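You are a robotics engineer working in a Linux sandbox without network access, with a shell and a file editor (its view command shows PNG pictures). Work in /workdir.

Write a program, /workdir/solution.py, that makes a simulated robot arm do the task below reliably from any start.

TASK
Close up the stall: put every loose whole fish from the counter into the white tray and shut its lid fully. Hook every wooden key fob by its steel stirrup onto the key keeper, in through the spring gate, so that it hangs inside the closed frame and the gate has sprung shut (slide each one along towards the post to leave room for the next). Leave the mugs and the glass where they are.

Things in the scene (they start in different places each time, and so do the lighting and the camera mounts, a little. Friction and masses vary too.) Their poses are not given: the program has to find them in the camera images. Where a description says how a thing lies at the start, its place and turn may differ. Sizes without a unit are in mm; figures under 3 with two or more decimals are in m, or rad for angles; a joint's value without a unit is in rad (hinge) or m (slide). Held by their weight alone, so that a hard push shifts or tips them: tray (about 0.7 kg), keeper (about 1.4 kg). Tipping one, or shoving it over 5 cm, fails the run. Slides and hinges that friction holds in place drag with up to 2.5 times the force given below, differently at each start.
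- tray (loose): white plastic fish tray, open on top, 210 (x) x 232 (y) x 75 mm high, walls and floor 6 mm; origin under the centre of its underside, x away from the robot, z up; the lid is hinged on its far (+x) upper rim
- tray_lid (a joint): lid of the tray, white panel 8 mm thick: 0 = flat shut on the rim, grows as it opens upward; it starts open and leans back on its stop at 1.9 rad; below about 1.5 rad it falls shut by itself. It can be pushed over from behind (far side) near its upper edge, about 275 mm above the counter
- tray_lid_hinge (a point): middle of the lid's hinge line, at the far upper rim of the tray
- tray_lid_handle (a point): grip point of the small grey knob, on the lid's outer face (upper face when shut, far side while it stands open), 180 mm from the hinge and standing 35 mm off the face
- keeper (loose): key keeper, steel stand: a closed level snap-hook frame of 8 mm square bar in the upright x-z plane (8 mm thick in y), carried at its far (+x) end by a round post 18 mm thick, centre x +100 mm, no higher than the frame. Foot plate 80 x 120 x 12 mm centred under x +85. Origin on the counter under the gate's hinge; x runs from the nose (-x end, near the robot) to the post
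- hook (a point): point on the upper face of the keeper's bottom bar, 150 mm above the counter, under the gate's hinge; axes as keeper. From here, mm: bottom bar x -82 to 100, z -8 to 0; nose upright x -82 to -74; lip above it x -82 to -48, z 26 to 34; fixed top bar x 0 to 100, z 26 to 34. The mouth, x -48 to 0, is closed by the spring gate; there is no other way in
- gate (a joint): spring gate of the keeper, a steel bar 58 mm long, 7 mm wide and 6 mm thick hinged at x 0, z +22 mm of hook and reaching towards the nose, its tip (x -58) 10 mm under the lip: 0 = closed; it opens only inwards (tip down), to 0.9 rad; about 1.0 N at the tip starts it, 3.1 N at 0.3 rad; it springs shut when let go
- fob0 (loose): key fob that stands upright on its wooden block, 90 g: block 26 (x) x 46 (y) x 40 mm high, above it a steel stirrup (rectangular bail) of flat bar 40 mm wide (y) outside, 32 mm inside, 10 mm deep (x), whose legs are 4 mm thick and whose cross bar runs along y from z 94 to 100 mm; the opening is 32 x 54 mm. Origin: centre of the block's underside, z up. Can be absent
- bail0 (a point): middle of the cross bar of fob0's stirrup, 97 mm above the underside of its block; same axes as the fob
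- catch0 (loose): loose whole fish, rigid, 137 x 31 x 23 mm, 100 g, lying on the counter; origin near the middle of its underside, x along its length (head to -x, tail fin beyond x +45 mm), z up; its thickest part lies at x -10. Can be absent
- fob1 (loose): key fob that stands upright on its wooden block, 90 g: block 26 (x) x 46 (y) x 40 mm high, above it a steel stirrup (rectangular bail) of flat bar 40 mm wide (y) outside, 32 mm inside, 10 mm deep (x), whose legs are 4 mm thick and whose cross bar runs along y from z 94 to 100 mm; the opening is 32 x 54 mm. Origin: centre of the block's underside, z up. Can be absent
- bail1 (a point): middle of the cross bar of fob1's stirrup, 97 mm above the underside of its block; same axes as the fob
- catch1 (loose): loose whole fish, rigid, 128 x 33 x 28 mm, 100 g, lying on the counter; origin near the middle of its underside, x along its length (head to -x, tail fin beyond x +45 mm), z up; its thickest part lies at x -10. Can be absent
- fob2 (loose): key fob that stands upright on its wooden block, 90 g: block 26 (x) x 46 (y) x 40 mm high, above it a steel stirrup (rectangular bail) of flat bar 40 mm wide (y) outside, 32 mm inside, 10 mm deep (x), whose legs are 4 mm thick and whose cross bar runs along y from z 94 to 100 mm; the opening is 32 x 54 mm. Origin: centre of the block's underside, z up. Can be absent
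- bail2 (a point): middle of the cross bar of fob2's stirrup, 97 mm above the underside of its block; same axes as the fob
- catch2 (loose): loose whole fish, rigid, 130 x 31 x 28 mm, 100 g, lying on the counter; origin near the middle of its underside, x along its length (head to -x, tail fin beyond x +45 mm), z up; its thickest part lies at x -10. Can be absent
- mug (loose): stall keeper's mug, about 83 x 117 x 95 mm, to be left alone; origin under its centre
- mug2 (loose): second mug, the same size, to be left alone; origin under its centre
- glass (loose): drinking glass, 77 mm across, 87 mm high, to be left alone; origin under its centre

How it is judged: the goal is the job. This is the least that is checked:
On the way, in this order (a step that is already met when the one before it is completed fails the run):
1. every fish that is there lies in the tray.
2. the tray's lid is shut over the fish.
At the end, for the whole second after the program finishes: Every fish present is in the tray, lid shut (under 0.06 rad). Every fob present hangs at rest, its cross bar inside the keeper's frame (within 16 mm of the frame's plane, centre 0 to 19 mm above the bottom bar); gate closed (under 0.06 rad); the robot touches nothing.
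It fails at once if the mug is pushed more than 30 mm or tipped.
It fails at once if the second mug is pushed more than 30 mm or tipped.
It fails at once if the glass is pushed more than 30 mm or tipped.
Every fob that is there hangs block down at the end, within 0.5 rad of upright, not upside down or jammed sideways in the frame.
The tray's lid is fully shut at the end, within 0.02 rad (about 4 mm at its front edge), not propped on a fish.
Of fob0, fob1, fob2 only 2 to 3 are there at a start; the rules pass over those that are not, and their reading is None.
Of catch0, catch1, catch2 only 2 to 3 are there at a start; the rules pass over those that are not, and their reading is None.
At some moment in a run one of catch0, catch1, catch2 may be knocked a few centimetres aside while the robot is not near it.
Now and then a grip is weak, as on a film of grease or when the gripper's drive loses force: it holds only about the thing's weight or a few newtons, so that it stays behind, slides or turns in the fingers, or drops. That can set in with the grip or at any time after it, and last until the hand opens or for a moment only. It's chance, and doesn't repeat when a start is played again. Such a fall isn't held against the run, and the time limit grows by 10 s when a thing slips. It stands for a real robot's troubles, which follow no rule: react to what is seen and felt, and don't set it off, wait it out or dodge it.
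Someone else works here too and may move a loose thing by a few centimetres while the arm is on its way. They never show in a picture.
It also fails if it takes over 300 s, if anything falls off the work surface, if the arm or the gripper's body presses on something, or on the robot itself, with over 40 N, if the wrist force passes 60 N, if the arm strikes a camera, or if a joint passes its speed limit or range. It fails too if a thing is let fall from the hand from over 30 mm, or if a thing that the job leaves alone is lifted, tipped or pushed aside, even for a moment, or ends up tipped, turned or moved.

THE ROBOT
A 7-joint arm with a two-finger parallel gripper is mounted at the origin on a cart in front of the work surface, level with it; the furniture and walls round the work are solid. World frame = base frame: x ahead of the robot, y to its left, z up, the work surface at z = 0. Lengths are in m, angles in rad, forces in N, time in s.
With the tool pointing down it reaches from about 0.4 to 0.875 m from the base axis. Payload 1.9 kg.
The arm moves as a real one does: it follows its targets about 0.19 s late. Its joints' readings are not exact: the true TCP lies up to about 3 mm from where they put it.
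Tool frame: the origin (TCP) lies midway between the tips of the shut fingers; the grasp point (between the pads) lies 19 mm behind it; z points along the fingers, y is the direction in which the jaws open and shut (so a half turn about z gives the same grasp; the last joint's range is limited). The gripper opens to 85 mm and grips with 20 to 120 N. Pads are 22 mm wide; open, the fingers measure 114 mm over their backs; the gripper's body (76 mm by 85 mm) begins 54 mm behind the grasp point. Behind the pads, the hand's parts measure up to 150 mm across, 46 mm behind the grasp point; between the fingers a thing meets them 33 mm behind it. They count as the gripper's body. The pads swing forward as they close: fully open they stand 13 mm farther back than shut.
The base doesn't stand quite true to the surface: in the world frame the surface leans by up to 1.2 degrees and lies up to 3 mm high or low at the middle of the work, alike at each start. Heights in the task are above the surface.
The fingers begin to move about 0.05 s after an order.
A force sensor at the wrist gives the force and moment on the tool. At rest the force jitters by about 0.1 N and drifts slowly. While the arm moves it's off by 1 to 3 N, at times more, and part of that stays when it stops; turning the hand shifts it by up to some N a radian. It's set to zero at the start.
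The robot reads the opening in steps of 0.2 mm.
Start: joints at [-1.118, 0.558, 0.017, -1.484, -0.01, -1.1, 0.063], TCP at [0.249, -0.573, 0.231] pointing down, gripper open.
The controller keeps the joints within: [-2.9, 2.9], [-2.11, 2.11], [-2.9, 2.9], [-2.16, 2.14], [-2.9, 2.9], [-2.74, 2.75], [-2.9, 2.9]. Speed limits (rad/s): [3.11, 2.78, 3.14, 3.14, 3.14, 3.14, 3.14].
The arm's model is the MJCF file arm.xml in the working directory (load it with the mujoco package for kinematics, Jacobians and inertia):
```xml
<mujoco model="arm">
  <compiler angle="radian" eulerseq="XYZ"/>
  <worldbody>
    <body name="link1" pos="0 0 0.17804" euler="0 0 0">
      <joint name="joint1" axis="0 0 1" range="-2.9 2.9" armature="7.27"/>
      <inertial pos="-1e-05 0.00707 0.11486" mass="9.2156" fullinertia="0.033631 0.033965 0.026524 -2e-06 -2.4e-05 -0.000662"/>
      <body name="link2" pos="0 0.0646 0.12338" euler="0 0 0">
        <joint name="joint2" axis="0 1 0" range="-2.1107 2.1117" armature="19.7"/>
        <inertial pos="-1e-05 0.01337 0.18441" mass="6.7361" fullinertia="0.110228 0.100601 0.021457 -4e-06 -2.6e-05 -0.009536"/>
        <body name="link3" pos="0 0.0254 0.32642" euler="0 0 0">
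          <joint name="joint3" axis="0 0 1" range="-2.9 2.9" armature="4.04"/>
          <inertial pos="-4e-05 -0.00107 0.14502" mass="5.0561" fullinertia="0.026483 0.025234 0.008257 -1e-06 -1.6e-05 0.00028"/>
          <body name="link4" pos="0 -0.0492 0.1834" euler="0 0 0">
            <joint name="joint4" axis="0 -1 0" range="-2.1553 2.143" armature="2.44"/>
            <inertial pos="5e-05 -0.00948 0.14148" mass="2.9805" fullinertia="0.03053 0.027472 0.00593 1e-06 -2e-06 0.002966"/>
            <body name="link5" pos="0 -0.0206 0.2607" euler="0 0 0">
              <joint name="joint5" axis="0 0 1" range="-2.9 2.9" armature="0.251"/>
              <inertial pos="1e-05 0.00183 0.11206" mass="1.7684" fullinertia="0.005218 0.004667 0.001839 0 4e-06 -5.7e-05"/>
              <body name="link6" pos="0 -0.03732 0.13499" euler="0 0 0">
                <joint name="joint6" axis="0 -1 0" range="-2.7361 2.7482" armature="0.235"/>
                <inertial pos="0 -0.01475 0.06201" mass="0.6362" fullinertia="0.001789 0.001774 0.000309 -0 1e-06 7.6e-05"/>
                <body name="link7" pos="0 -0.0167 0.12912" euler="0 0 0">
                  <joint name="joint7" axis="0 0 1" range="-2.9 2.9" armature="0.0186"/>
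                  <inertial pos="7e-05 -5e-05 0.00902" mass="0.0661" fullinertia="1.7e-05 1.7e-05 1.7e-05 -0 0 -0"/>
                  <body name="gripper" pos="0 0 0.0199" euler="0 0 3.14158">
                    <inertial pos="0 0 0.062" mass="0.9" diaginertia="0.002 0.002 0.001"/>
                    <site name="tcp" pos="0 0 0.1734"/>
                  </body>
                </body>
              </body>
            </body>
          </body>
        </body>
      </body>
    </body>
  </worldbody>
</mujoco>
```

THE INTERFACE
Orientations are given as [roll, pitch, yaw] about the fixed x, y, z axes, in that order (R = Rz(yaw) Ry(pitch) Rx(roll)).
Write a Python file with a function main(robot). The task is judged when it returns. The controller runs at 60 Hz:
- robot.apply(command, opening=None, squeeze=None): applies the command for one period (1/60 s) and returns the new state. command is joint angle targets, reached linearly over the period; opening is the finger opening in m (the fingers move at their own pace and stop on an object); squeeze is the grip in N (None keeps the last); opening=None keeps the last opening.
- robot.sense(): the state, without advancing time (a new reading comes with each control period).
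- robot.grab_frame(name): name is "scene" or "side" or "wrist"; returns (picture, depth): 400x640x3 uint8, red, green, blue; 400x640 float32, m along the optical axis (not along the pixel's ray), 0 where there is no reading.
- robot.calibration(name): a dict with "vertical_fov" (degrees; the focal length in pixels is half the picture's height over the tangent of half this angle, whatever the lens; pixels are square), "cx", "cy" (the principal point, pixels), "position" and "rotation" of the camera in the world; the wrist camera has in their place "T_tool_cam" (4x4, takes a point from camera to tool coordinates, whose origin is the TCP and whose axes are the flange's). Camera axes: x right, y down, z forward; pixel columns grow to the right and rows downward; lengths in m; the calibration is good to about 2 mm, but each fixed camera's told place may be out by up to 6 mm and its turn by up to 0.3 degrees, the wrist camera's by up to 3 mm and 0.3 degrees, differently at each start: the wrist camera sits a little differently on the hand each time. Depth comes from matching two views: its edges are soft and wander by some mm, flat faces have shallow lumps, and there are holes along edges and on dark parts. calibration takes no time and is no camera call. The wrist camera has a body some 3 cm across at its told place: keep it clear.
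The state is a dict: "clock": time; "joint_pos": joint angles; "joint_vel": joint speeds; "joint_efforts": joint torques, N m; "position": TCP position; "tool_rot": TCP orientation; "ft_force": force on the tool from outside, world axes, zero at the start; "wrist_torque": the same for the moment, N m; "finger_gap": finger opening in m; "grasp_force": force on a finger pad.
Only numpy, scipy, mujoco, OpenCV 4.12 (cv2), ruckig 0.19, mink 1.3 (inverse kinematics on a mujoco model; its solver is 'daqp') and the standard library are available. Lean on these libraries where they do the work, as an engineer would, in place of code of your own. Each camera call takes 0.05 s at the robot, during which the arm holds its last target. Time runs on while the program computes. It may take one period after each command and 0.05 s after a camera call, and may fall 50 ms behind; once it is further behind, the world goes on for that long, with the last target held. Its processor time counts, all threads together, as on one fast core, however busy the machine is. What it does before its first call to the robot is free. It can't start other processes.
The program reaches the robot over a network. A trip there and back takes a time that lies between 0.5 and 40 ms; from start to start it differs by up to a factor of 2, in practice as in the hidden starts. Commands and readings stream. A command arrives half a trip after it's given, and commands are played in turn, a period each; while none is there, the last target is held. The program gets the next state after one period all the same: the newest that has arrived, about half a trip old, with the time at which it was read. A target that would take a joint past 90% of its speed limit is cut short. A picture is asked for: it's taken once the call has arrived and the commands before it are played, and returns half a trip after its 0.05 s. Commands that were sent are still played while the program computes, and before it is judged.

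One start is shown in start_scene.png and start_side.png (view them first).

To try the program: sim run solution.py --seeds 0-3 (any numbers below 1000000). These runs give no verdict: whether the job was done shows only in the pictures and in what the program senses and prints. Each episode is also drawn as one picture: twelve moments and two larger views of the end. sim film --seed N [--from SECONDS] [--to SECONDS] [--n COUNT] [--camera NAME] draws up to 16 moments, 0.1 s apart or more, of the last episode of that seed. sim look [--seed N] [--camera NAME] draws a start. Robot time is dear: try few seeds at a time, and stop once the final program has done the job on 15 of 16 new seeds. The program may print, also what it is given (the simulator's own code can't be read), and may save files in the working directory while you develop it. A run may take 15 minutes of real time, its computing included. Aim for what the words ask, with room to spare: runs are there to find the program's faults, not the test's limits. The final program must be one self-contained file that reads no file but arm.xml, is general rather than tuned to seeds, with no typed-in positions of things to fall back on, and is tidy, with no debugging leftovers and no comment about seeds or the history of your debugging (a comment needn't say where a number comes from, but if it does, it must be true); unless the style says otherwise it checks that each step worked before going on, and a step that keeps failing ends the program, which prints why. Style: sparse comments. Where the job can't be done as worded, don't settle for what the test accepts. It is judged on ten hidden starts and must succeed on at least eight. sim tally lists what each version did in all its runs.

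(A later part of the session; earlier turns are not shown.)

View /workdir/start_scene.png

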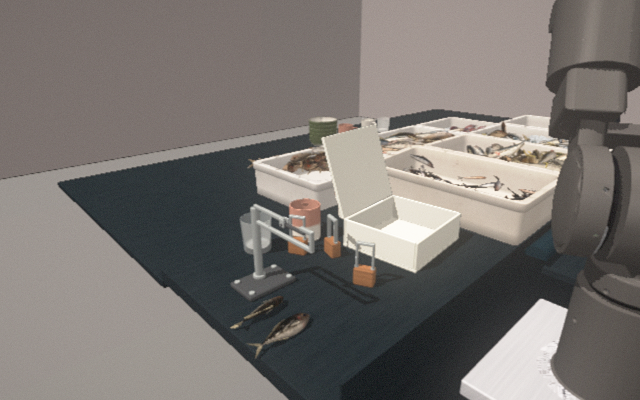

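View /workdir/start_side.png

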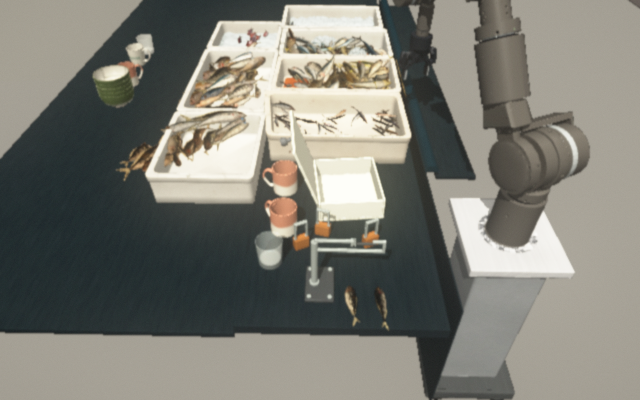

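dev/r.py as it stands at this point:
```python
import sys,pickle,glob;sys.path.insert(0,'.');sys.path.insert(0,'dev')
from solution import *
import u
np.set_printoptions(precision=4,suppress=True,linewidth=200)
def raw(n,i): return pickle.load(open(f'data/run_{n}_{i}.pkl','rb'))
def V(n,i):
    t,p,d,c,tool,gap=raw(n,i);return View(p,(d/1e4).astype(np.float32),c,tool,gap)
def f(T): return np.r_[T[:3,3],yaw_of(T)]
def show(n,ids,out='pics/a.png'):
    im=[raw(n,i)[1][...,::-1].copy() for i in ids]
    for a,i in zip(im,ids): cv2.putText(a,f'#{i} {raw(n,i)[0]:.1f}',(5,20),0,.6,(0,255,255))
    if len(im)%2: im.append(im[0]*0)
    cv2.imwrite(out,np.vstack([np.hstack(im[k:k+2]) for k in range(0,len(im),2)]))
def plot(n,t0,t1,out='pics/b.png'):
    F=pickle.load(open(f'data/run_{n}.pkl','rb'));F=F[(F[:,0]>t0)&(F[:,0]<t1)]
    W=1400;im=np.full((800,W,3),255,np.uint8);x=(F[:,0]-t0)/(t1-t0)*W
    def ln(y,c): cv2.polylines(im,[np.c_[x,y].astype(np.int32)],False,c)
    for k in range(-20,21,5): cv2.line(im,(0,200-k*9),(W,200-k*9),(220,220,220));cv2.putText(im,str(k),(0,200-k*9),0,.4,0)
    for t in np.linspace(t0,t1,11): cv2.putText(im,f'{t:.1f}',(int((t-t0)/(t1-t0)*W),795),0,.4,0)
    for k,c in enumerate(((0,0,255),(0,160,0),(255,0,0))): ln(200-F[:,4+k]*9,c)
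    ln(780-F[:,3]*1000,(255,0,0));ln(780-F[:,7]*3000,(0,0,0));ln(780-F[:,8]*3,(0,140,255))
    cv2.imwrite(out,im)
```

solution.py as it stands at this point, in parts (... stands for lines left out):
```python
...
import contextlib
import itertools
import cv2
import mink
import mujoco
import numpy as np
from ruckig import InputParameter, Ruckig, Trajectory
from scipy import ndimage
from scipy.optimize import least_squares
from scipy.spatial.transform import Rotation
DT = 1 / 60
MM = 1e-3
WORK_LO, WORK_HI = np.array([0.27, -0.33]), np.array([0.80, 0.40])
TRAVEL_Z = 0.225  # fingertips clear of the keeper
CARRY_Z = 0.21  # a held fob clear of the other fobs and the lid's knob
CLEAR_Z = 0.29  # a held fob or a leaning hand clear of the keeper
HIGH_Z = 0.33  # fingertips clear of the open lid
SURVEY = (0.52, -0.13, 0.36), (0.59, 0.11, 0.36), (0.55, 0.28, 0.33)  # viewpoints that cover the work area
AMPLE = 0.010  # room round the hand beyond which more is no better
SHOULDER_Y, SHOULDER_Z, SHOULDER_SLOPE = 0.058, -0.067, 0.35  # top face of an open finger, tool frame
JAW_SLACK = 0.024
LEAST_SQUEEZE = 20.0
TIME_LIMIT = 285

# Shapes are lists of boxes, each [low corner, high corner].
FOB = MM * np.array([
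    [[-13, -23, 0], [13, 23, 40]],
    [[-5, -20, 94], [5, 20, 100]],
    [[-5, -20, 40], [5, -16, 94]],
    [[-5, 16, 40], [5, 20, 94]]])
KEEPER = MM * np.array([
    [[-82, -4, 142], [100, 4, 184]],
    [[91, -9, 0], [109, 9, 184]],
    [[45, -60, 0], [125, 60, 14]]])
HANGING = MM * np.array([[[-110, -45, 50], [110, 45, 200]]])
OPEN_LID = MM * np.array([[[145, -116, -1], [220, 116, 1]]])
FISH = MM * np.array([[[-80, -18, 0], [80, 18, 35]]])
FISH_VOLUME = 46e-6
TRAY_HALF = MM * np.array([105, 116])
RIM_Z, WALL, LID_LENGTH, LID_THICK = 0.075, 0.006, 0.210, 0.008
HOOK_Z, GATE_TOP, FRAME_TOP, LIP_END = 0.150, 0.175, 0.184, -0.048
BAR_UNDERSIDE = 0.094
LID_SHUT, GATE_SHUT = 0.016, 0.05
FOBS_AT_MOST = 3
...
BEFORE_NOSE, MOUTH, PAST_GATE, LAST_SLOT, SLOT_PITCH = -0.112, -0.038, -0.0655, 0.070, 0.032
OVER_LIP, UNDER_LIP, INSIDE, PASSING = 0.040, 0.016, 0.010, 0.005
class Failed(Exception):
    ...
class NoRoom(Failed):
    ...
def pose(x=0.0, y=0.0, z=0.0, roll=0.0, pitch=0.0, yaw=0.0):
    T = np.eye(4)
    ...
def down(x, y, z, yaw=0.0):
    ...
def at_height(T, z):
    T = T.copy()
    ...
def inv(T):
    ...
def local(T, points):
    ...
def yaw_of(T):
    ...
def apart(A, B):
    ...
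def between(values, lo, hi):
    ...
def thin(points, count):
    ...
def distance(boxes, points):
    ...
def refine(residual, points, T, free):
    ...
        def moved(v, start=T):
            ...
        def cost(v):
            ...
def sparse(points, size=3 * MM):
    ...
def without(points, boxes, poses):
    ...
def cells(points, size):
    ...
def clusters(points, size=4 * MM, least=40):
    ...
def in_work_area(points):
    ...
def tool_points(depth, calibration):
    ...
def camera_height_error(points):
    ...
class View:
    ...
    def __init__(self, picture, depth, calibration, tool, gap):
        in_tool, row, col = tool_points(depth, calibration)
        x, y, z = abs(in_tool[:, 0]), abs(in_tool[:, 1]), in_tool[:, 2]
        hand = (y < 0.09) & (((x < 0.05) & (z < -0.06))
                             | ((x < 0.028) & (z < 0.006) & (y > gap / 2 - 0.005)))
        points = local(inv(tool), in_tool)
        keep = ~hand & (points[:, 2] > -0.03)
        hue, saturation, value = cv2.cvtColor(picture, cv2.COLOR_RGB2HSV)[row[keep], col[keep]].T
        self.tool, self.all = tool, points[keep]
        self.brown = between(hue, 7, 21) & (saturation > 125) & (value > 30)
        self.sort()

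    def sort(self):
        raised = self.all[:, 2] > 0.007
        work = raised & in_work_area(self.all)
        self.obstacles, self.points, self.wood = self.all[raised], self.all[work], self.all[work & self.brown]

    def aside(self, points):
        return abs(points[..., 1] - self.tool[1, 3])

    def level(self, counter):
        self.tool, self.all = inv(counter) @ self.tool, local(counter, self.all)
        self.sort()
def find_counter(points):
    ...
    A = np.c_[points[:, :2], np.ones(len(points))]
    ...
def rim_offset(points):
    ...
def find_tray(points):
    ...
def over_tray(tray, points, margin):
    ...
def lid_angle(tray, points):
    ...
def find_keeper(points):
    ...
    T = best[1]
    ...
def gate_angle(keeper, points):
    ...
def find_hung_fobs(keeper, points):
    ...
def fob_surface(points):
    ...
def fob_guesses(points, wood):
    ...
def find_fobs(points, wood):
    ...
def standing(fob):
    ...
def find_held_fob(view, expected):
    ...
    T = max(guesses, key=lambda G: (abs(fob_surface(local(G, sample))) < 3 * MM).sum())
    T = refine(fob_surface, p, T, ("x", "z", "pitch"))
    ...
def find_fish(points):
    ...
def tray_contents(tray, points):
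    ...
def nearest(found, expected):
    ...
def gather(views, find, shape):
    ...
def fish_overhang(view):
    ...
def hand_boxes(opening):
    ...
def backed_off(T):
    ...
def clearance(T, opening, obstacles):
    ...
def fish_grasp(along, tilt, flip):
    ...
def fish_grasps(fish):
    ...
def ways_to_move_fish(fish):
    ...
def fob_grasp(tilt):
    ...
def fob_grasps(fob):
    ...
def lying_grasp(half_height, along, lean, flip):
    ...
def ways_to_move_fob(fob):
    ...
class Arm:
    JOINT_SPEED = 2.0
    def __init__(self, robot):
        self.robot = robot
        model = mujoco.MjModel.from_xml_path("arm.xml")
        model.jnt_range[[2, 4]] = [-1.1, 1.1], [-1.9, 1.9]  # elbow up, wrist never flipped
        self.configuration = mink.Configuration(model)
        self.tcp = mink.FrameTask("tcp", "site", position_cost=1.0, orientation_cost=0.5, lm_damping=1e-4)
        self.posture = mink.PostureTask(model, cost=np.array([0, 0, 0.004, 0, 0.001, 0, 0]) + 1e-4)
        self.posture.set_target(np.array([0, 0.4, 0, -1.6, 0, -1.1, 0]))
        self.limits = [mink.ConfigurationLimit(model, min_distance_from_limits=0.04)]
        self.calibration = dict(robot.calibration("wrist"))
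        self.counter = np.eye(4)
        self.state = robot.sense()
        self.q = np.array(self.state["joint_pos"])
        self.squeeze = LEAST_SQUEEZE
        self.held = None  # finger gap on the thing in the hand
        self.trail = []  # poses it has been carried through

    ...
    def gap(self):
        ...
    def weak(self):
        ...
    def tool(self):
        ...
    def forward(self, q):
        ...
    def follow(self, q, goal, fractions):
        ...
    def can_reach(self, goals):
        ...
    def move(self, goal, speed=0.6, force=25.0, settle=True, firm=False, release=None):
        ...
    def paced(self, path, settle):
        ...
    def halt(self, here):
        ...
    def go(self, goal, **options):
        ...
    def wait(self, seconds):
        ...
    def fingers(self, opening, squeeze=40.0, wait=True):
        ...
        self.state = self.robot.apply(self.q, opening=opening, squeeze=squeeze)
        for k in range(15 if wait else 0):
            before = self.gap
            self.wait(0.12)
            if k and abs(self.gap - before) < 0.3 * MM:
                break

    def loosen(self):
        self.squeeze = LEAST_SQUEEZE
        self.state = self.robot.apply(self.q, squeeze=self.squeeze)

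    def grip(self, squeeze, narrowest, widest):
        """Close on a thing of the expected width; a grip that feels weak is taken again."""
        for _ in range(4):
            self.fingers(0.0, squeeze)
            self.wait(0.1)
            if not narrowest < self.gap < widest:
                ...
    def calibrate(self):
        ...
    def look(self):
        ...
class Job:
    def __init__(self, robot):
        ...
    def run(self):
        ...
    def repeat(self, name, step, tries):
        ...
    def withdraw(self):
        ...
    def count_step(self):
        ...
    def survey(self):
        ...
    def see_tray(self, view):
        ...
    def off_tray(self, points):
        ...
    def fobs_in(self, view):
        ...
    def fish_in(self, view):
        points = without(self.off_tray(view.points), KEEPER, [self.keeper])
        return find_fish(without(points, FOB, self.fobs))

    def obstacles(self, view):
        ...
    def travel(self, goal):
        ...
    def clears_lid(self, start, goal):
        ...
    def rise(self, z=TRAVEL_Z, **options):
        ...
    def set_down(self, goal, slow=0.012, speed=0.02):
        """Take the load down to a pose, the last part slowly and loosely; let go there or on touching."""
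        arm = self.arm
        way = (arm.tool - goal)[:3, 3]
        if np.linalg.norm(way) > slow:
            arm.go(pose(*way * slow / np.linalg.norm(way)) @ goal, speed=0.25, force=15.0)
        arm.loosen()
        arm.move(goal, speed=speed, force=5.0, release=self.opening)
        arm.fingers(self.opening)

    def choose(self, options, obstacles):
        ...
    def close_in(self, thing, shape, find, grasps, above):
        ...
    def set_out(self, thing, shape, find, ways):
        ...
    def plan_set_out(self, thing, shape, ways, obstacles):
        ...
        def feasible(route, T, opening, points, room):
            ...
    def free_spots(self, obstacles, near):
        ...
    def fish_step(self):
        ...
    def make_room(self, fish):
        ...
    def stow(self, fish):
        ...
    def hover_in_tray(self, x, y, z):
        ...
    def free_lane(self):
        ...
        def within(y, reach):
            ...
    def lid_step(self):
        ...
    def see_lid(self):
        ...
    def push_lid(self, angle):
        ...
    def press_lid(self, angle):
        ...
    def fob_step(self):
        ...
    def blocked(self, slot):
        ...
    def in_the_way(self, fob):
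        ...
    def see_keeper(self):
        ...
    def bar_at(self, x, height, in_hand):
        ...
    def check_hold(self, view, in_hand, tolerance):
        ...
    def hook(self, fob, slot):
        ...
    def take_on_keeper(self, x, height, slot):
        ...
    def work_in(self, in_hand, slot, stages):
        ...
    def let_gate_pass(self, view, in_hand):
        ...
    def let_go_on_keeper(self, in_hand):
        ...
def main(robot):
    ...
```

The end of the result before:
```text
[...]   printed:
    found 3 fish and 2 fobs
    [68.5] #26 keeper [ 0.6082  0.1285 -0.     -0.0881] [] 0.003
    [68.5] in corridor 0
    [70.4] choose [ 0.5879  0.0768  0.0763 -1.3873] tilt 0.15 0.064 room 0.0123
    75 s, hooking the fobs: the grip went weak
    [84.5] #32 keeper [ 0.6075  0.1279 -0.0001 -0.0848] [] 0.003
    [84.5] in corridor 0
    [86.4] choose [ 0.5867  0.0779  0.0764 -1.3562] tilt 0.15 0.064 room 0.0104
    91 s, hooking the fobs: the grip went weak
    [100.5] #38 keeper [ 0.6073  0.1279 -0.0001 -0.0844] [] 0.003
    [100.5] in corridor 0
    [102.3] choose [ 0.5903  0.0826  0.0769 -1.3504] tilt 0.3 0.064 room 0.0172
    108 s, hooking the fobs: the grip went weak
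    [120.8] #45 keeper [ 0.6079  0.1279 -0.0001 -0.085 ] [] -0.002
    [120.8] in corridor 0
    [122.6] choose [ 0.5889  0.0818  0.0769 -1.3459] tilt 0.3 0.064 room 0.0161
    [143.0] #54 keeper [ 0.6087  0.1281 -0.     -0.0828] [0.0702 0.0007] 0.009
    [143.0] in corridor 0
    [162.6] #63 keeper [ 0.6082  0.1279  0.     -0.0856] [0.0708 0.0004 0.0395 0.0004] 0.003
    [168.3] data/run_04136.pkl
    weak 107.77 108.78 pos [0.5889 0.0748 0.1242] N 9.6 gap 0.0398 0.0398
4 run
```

```bash
cd /workdir; cat > dev/t9.py <<'E'
import sys;sys.path.insert(0,'dev')
from r import *
class R:
  def calibration(s,n):return {}
  def sense(s):return dict(joint_pos=[0,.4,0,-1.6,0,-1.1,0])
n='06313';J=Job(R());J.tray=find_tray(V(n,18).points);J.keeper=find_keeper(V(n,44).points)
for i in range(17,38):
  v=V(n,i);J.fobs=J.fobs_in(v);print(i,round(raw(n,i)[0],1),f(v.tool),*[f(T) for T in J.fish_in(v)])
show(n,[19,21]);a=cv2.imread('pics/a.png');b=cv2.imread(sorted(glob.glob('pics/film_*_214.png'))[-1])[675:]
cv2.imwrite('pics/a.png',np.vstack([a,cv2.resize(b,(1280,480))]))
plot('04136',72,112)
E
python dev/t9.py
```

View /workdir/pics/a.png

View /workdir/pics/b.png

```text
17 48.9 [ 0.4824 -0.1618  0.2247  0.0021]
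18 50.3 [ 0.5201 -0.129   0.3603 -0.0002]
19 51.6 [ 0.5905  0.1071  0.3612 -0.0005]
20 52.7 [ 0.5498  0.2795  0.3303 -0.0015]
21 54.7 [0.7647 0.2542 0.2899 0.0001]
22 56.9 [ 0.5501  0.28    0.33   -0.0003] [0.7661 0.2451 0.0163 1.6424]
23 58.3 [0.5897 0.1106 0.3597 0.001 ]
24 59.7 [ 0.5204 -0.1296  0.3605  0.0019]
25 62.1 [0.766  0.2452 0.29   0.0002]
26 64.3 [ 0.55    0.2803  0.3299 -0.    ]
27 65.6 [0.5897 0.1107 0.3596 0.0012]
28 67.0 [ 0.5204 -0.1296  0.3606  0.0019]
29 67.4 [ 0.52   -0.13    0.3602  0.0001]
30 69.0 [ 0.5899  0.11    0.36   -0.0003]
31 70.2 [ 0.5503  0.2788  0.3304 -0.0007] [0.7663 0.2447 0.0168 1.6311]
32 72.1 [0.7664 0.2449 0.2899 0.0002]
33 74.3 [ 0.5501  0.28    0.33   -0.0004]
34 75.7 [0.5898 0.1105 0.3597 0.001 ]
35 77.1 [ 0.5203 -0.1296  0.3605  0.0018]
36 77.5 [ 0.52   -0.13    0.3602  0.0001]
37 79.1 [ 0.5899  0.1099  0.36   -0.0004]
```

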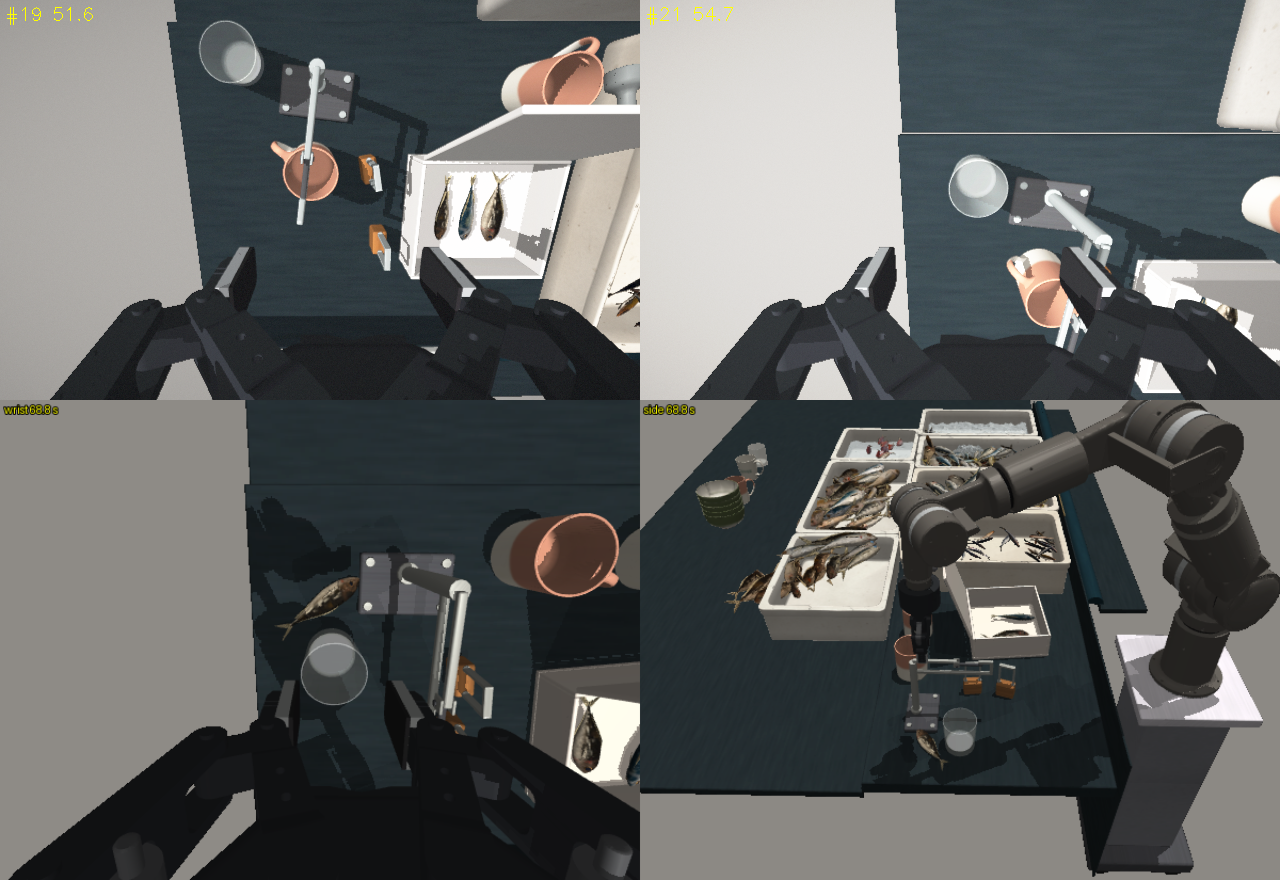

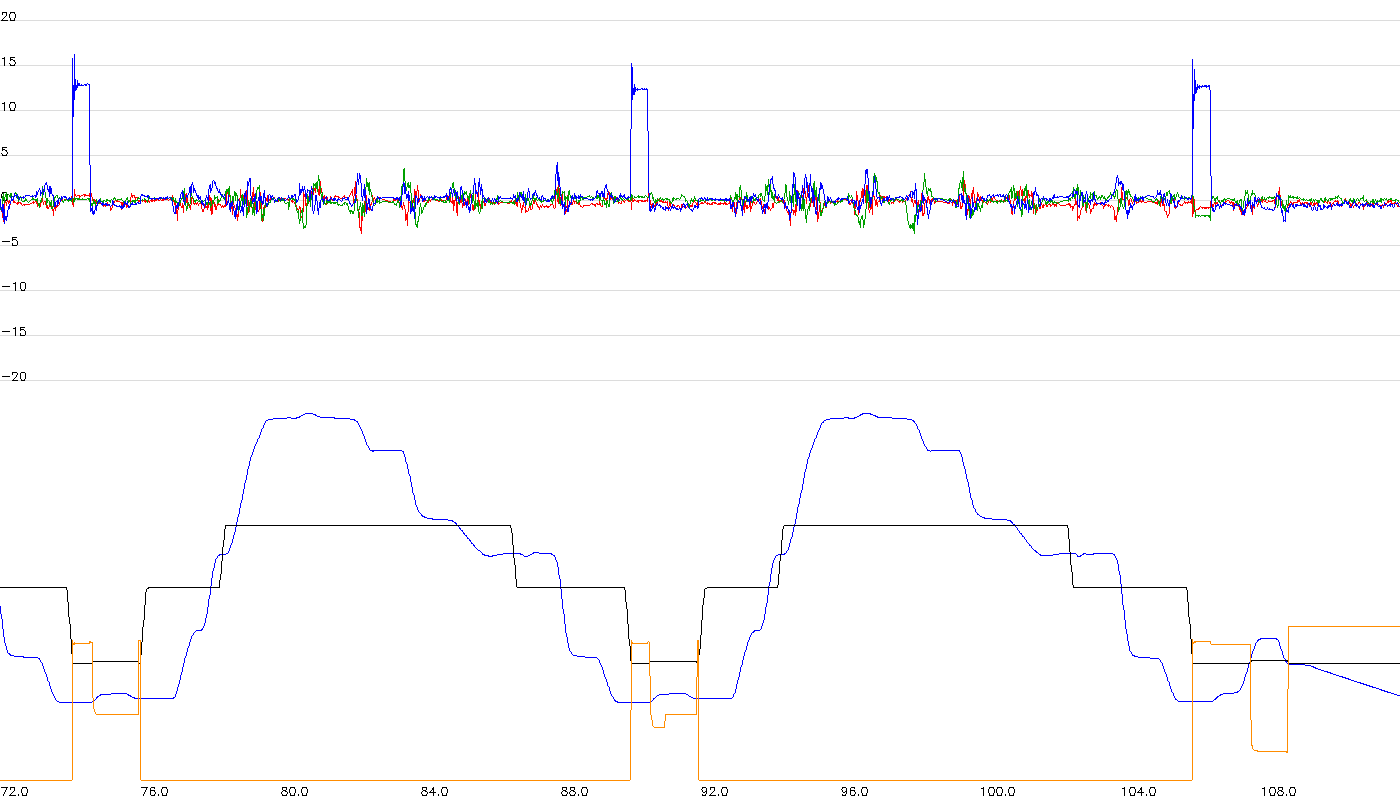

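```bash
cd /workdir; python - <<'E'
s=open('solution.py').read()
def rep(a,b):
    global s
    assert s.count(a)==1,(s.count(a),a);s=s.replace(a,b)
rep('''        self.tool, self.all = tool, points[keep]
''','''        self.tool, self.all, self.calibration = tool, points[keep], calibration
''')
rep('''    def aside(self, points):''','''    def shows_whole(self, T):
        """Whether a pose lies well clear of the picture's far edge, which would cut a thing off."""
        _, y, z = local(self.tool @ self.calibration["T_tool_cam"], T[:3, 3])
        return -y / z < 0.83 * np.tan(np.radians(self.calibration["vertical_fov"]) / 2)

    def aside(self, points):''')
rep('''        return find_fish(without(points, FOB, self.fobs))''','''        return [T for T in find_fish(without(points, FOB, self.fobs)) if view.shows_whole(T)]''')
open('solution.py','w').write(s)
E
python dev/t9.py | awk 'NF>8' | head -30; python -c "
import sys;sys.path.insert(0,'dev')
from r import *
plot('07526',9,21,'pics/a.png');plot('07526',66,74);cv2.imwrite('pics/a.png',np.vstack([cv2.imread('pics/a.png')[400:],cv2.imread('pics/b.png')[400:]]))
class R:
  def calibration(s,n):return {}
  def sense(s):return dict(joint_pos=[0,.4,0,-1.6,0,-1.1,0])
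J=Job(R());n='06313';J.tray=find_tray(V(n,18).points);J.keeper=find_keeper(V(n,44).points)
print([len(J.fish_in(V(n,i))) for i in range(0,38)])"
```

View /workdir/pics/a.png

```text
[2, 3, 3, 3, 2, 2, 0, 0, 2, 2, 1, 0, 0, 1, 1, 0, 0, 0, 0, 0, 0, 0, 0, 0, 0, 0, 0, 0, 0, 0, 0, 0, 0, 0, 0, 0, 0, 0]
```

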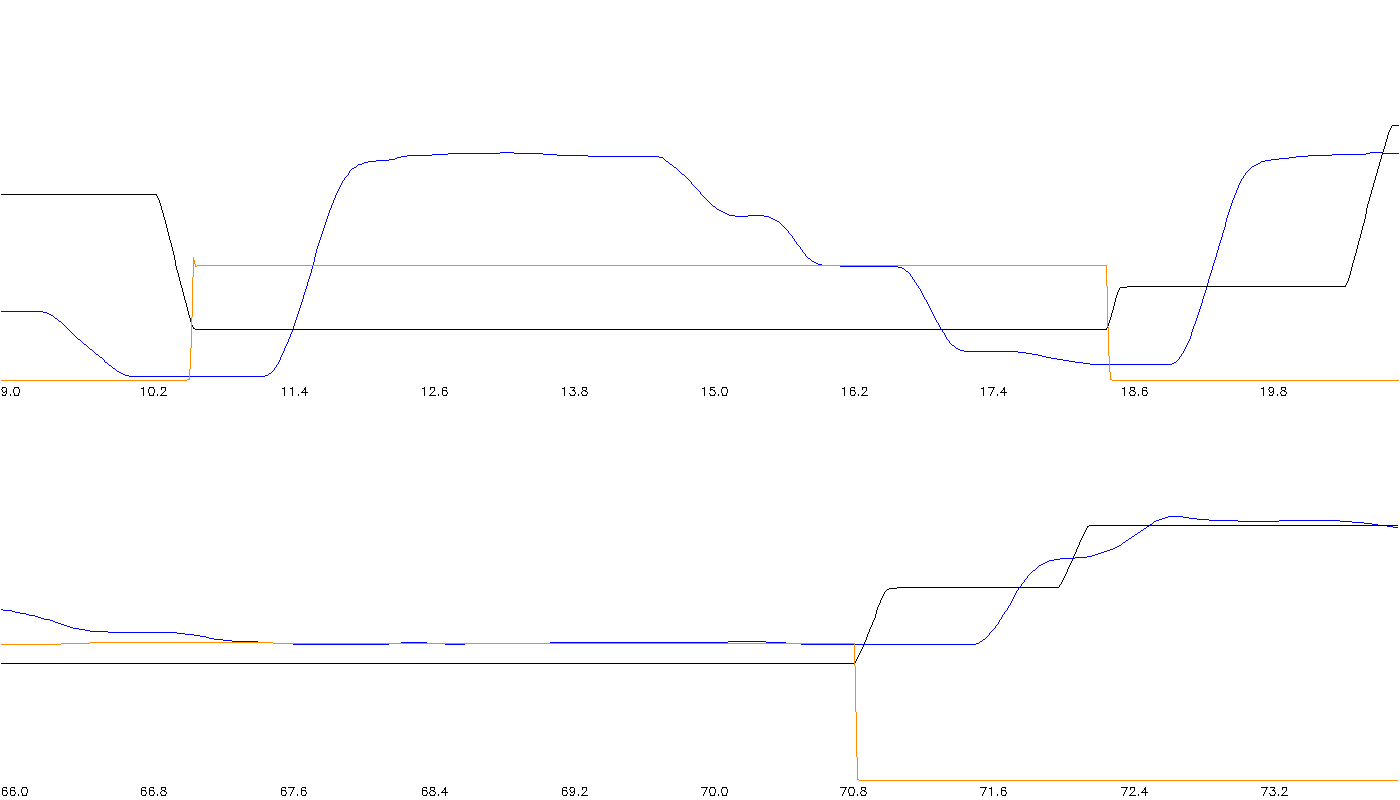

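```bash
cd /workdir; python - <<'E'
s=open('solution.py').read()
def rep(a,b):
    global s
    assert s.count(a)==1,(s.count(a),a);s=s.replace(a,b)
rep('''    def loosen(self):
        self.squeeze = LEAST_SQUEEZE
        self.state = self.robot.apply(self.q, squeeze=self.squeeze)

''','')
rep("        arm.loosen()\n","");rep("LEAST_SQUEEZE = 20.0\n","");rep("self.squeeze = LEAST_SQUEEZE","self.squeeze = 0.0")
rep("slowly and loosely;","slowly;")
open('solution.py','w').write(s)
E
awk 'length>120' solution.py; rm -f data/run_*; md5sum solution.py; sim run solution.py --seeds 300-307 | grep -v drawn
```

```text
1e8691ad9d3164677c7b21a002999e0f  solution.py
seed 300: ran (103.95 s, 2.1 s of it while the program computed)
  peaks (forces smoothed over 0.04 s; joint_speed as a share of its limit): {'wrist_N': 13.03, 'joint_speed': 0.51}; upsets: ['tray was moved 15 mm at 14.3 s']
  printed:
    found 2 fish and 2 fobs
    done: 2 fish in the tray, lid shut, 2 fobs on the keeper
seed 301: ran (127.85 s, 2.64 s of it while the program computed)
  peaks (forces smoothed over 0.04 s; joint_speed as a share of its limit): {'wrist_N': 17.99, 'joint_speed': 0.53}; upsets: ['catch0 was moved 23 mm at 6.8 s']
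  printed:
    found 3 fish and 3 fobs
    done: 3 fish in the tray, lid shut, 3 fobs on the keeper
seed 302: ran (119.07 s, 2.95 s of it while the program computed)
  peaks (forces smoothed over 0.04 s; joint_speed as a share of its limit): {'wrist_N': 16.26, 'joint_speed': 0.5}; upsets: ['tray was moved 35 mm at 14.4 s']
  printed:
    found 2 fish and 3 fobs
    done: 2 fish in the tray, lid shut, 3 fobs on the keeper
seed 303: ran (116.62 s, 2.16 s of it while the program computed)
  peaks (forces smoothed over 0.04 s; joint_speed as a share of its limit): {'wrist_N': 15.23, 'joint_speed': 0.52}; upsets: ['catch2 knocked at 58.9 s']
  printed:
    found 3 fish and 2 fobs
    done: 3 fish in the tray, lid shut, 2 fobs on the keeper
seed 304: ran (113.58 s, 2.33 s of it while the program computed)
  peaks (forces smoothed over 0.04 s; joint_speed as a share of its limit): {'wrist_N': 19.14, 'joint_speed': 0.51}
  printed:
    found 2 fish and 2 fobs
    89 s, hooking the fobs: the fob has moved in the fingers by 3 mm and 0.09 rad
    done: 2 fish in the tray, lid shut, 2 fobs on the keeper
seed 305: ran (121.7 s, 2.66 s of it while the program computed)
  peaks (forces smoothed over 0.04 s; joint_speed as a share of its limit): {'wrist_N': 15.54, 'joint_speed': 0.59}; upsets: ['catch0 was moved 32 mm at 7.8 s', 'catch0 knocked at 19.4 s']
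  printed:
    found 2 fish and 2 fobs
    22 s, stowing the fish: it is no longer where it was seen
    87 s, hooking the fobs: the grip went weak
    done: 2 fish in the tray, lid shut, 2 fobs on the keeper
seed 306: ran (116.42 s, 2.51 s of it while the program computed)
  peaks (forces smoothed over 0.04 s; joint_speed as a share of its limit): {'wrist_N': 14.45, 'joint_speed': 0.49}; upsets: ['catch0 was moved 31 mm at 6.4 s']
  printed:
    found 2 fish and 3 fobs
    done: 2 fish in the tray, lid shut, 3 fobs on the keeper
seed 307: ran (102.46 s, 2.05 s of it while the program computed)
  peaks (forces smoothed over 0.04 s; joint_speed as a share of its limit): {'wrist_N': 19.51, 'joint_speed': 0.53}
  printed:
    found 2 fish and 2 fobs
    done: 2 fish in the tray, lid shut, 2 fobs on the keeper
8 run
```

```bash
cd /workdir; sim run solution.py --seeds 308-315 | grep -v drawn; python -c "
import cv2,glob,numpy as np
for name,seeds in (('a',range(300,308)),('b',range(308,316))):
  t=[cv2.resize(cv2.imread(sorted(glob.glob(f'pics/film_*_{s}.png'))[-1])[675:],(900,338),interpolation=cv2.INTER_AREA) for s in seeds]
  for a,s in zip(t,seeds): cv2.putText(a,str(s),(5,330),0,.8,(0,255,255),2)
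  cv2.imwrite(f'pics/{name}.png',np.vstack([np.hstack(t[k:k+2]) for k in range(0,8,2)]))"
```

View /workdir/pics/a.png

View /workdir/pics/b.png

```text
seed 308: ran (128.36 s, 3.12 s of it while the program computed)
  peaks (forces smoothed over 0.04 s; joint_speed as a share of its limit): {'wrist_N': 21.41, 'joint_speed': 0.47}; upsets: ['tray was moved 21 mm at 13.8 s', 'catch1 knocked at 52.3 s']
  printed:
    found 2 fish and 3 fobs
    29 s, stowing the fish: it slipped out of the fingers
    done: 2 fish in the tray, lid shut, 3 fobs on the keeper
seed 309: ran (131.47 s, 2.56 s of it while the program computed)
  peaks (forces smoothed over 0.04 s; joint_speed as a share of its limit): {'wrist_N': 21.68, 'joint_speed': 0.56}; upsets: ['catch0 knocked at 41.2 s']
  printed:
    found 3 fish and 2 fobs
    74 s, hooking the fobs: the grip went weak
    done: 3 fish in the tray, lid shut, 2 fobs on the keeper
seed 310: ran (129.94 s, 2.78 s of it while the program computed)
  peaks (forces smoothed over 0.04 s; joint_speed as a share of its limit): {'wrist_N': 17.15, 'joint_speed': 0.52}
  printed:
    found 2 fish and 3 fobs
    59 s, hooking the fobs: the grip went weak
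    done: 2 fish in the tray, lid shut, 3 fobs on the keeper
seed 311: ran (115.31 s, 2.53 s of it while the program computed)
  peaks (forces smoothed over 0.04 s; joint_speed as a share of its limit): {'wrist_N': 14.18, 'joint_speed': 0.51}; upsets: ['catch1 knocked at 37.4 s']
  printed:
    found 3 fish and 2 fobs
    done: 3 fish in the tray, lid shut, 2 fobs on the keeper
seed 312: ran (131.11 s, 2.75 s of it while the program computed)
  peaks (forces smoothed over 0.04 s; joint_speed as a share of its limit): {'wrist_N': 14.6, 'joint_speed': 0.6}; upsets: ['catch0 was moved 31 mm at 7.8 s', 'catch0 knocked at 22.8 s']
  printed:
    found 2 fish and 2 fobs
    63 s, hooking the fobs: the grip went weak
    96 s, hooking the fobs: the grip went weak
    done: 2 fish in the tray, lid shut, 2 fobs on the keeper
seed 313: ran (134.62 s, 2.98 s of it while the program computed)
  peaks (forces smoothed over 0.04 s; joint_speed as a share of its limit): {'wrist_N': 15.5, 'joint_speed': 0.56}; upsets: ['catch0 was moved 16 mm at 6.5 s', 'catch2 knocked at 56.4 s']
  printed:
    found 3 fish and 2 fobs
    77 s, hooking the fobs: the grip went weak
    done: 3 fish in the tray, lid shut, 2 fobs on the keeper
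seed 314: ran (129.35 s, 2.59 s of it while the program computed)
  peaks (forces smoothed over 0.04 s; joint_speed as a share of its limit): {'wrist_N': 17.45, 'joint_speed': 0.51}; upsets: ['catch0 was moved 18 mm at 8.3 s', 'catch1 knocked at 38.8 s']
  printed:
    found 3 fish and 3 fobs
    done: 3 fish in the tray, lid shut, 3 fobs on the keeper
seed 315: ran (148.68 s, 3.73 s of it while the program computed)
  peaks (forces smoothed over 0.04 s; joint_speed as a share of its limit): {'wrist_N': 13.87, 'joint_speed': 0.53}; upsets: ['catch1 knocked at 62.0 s']
  printed:
    found 3 fish and 3 fobs
    done: 3 fish in the tray, lid shut, 3 fobs on the keeper
8 run
```

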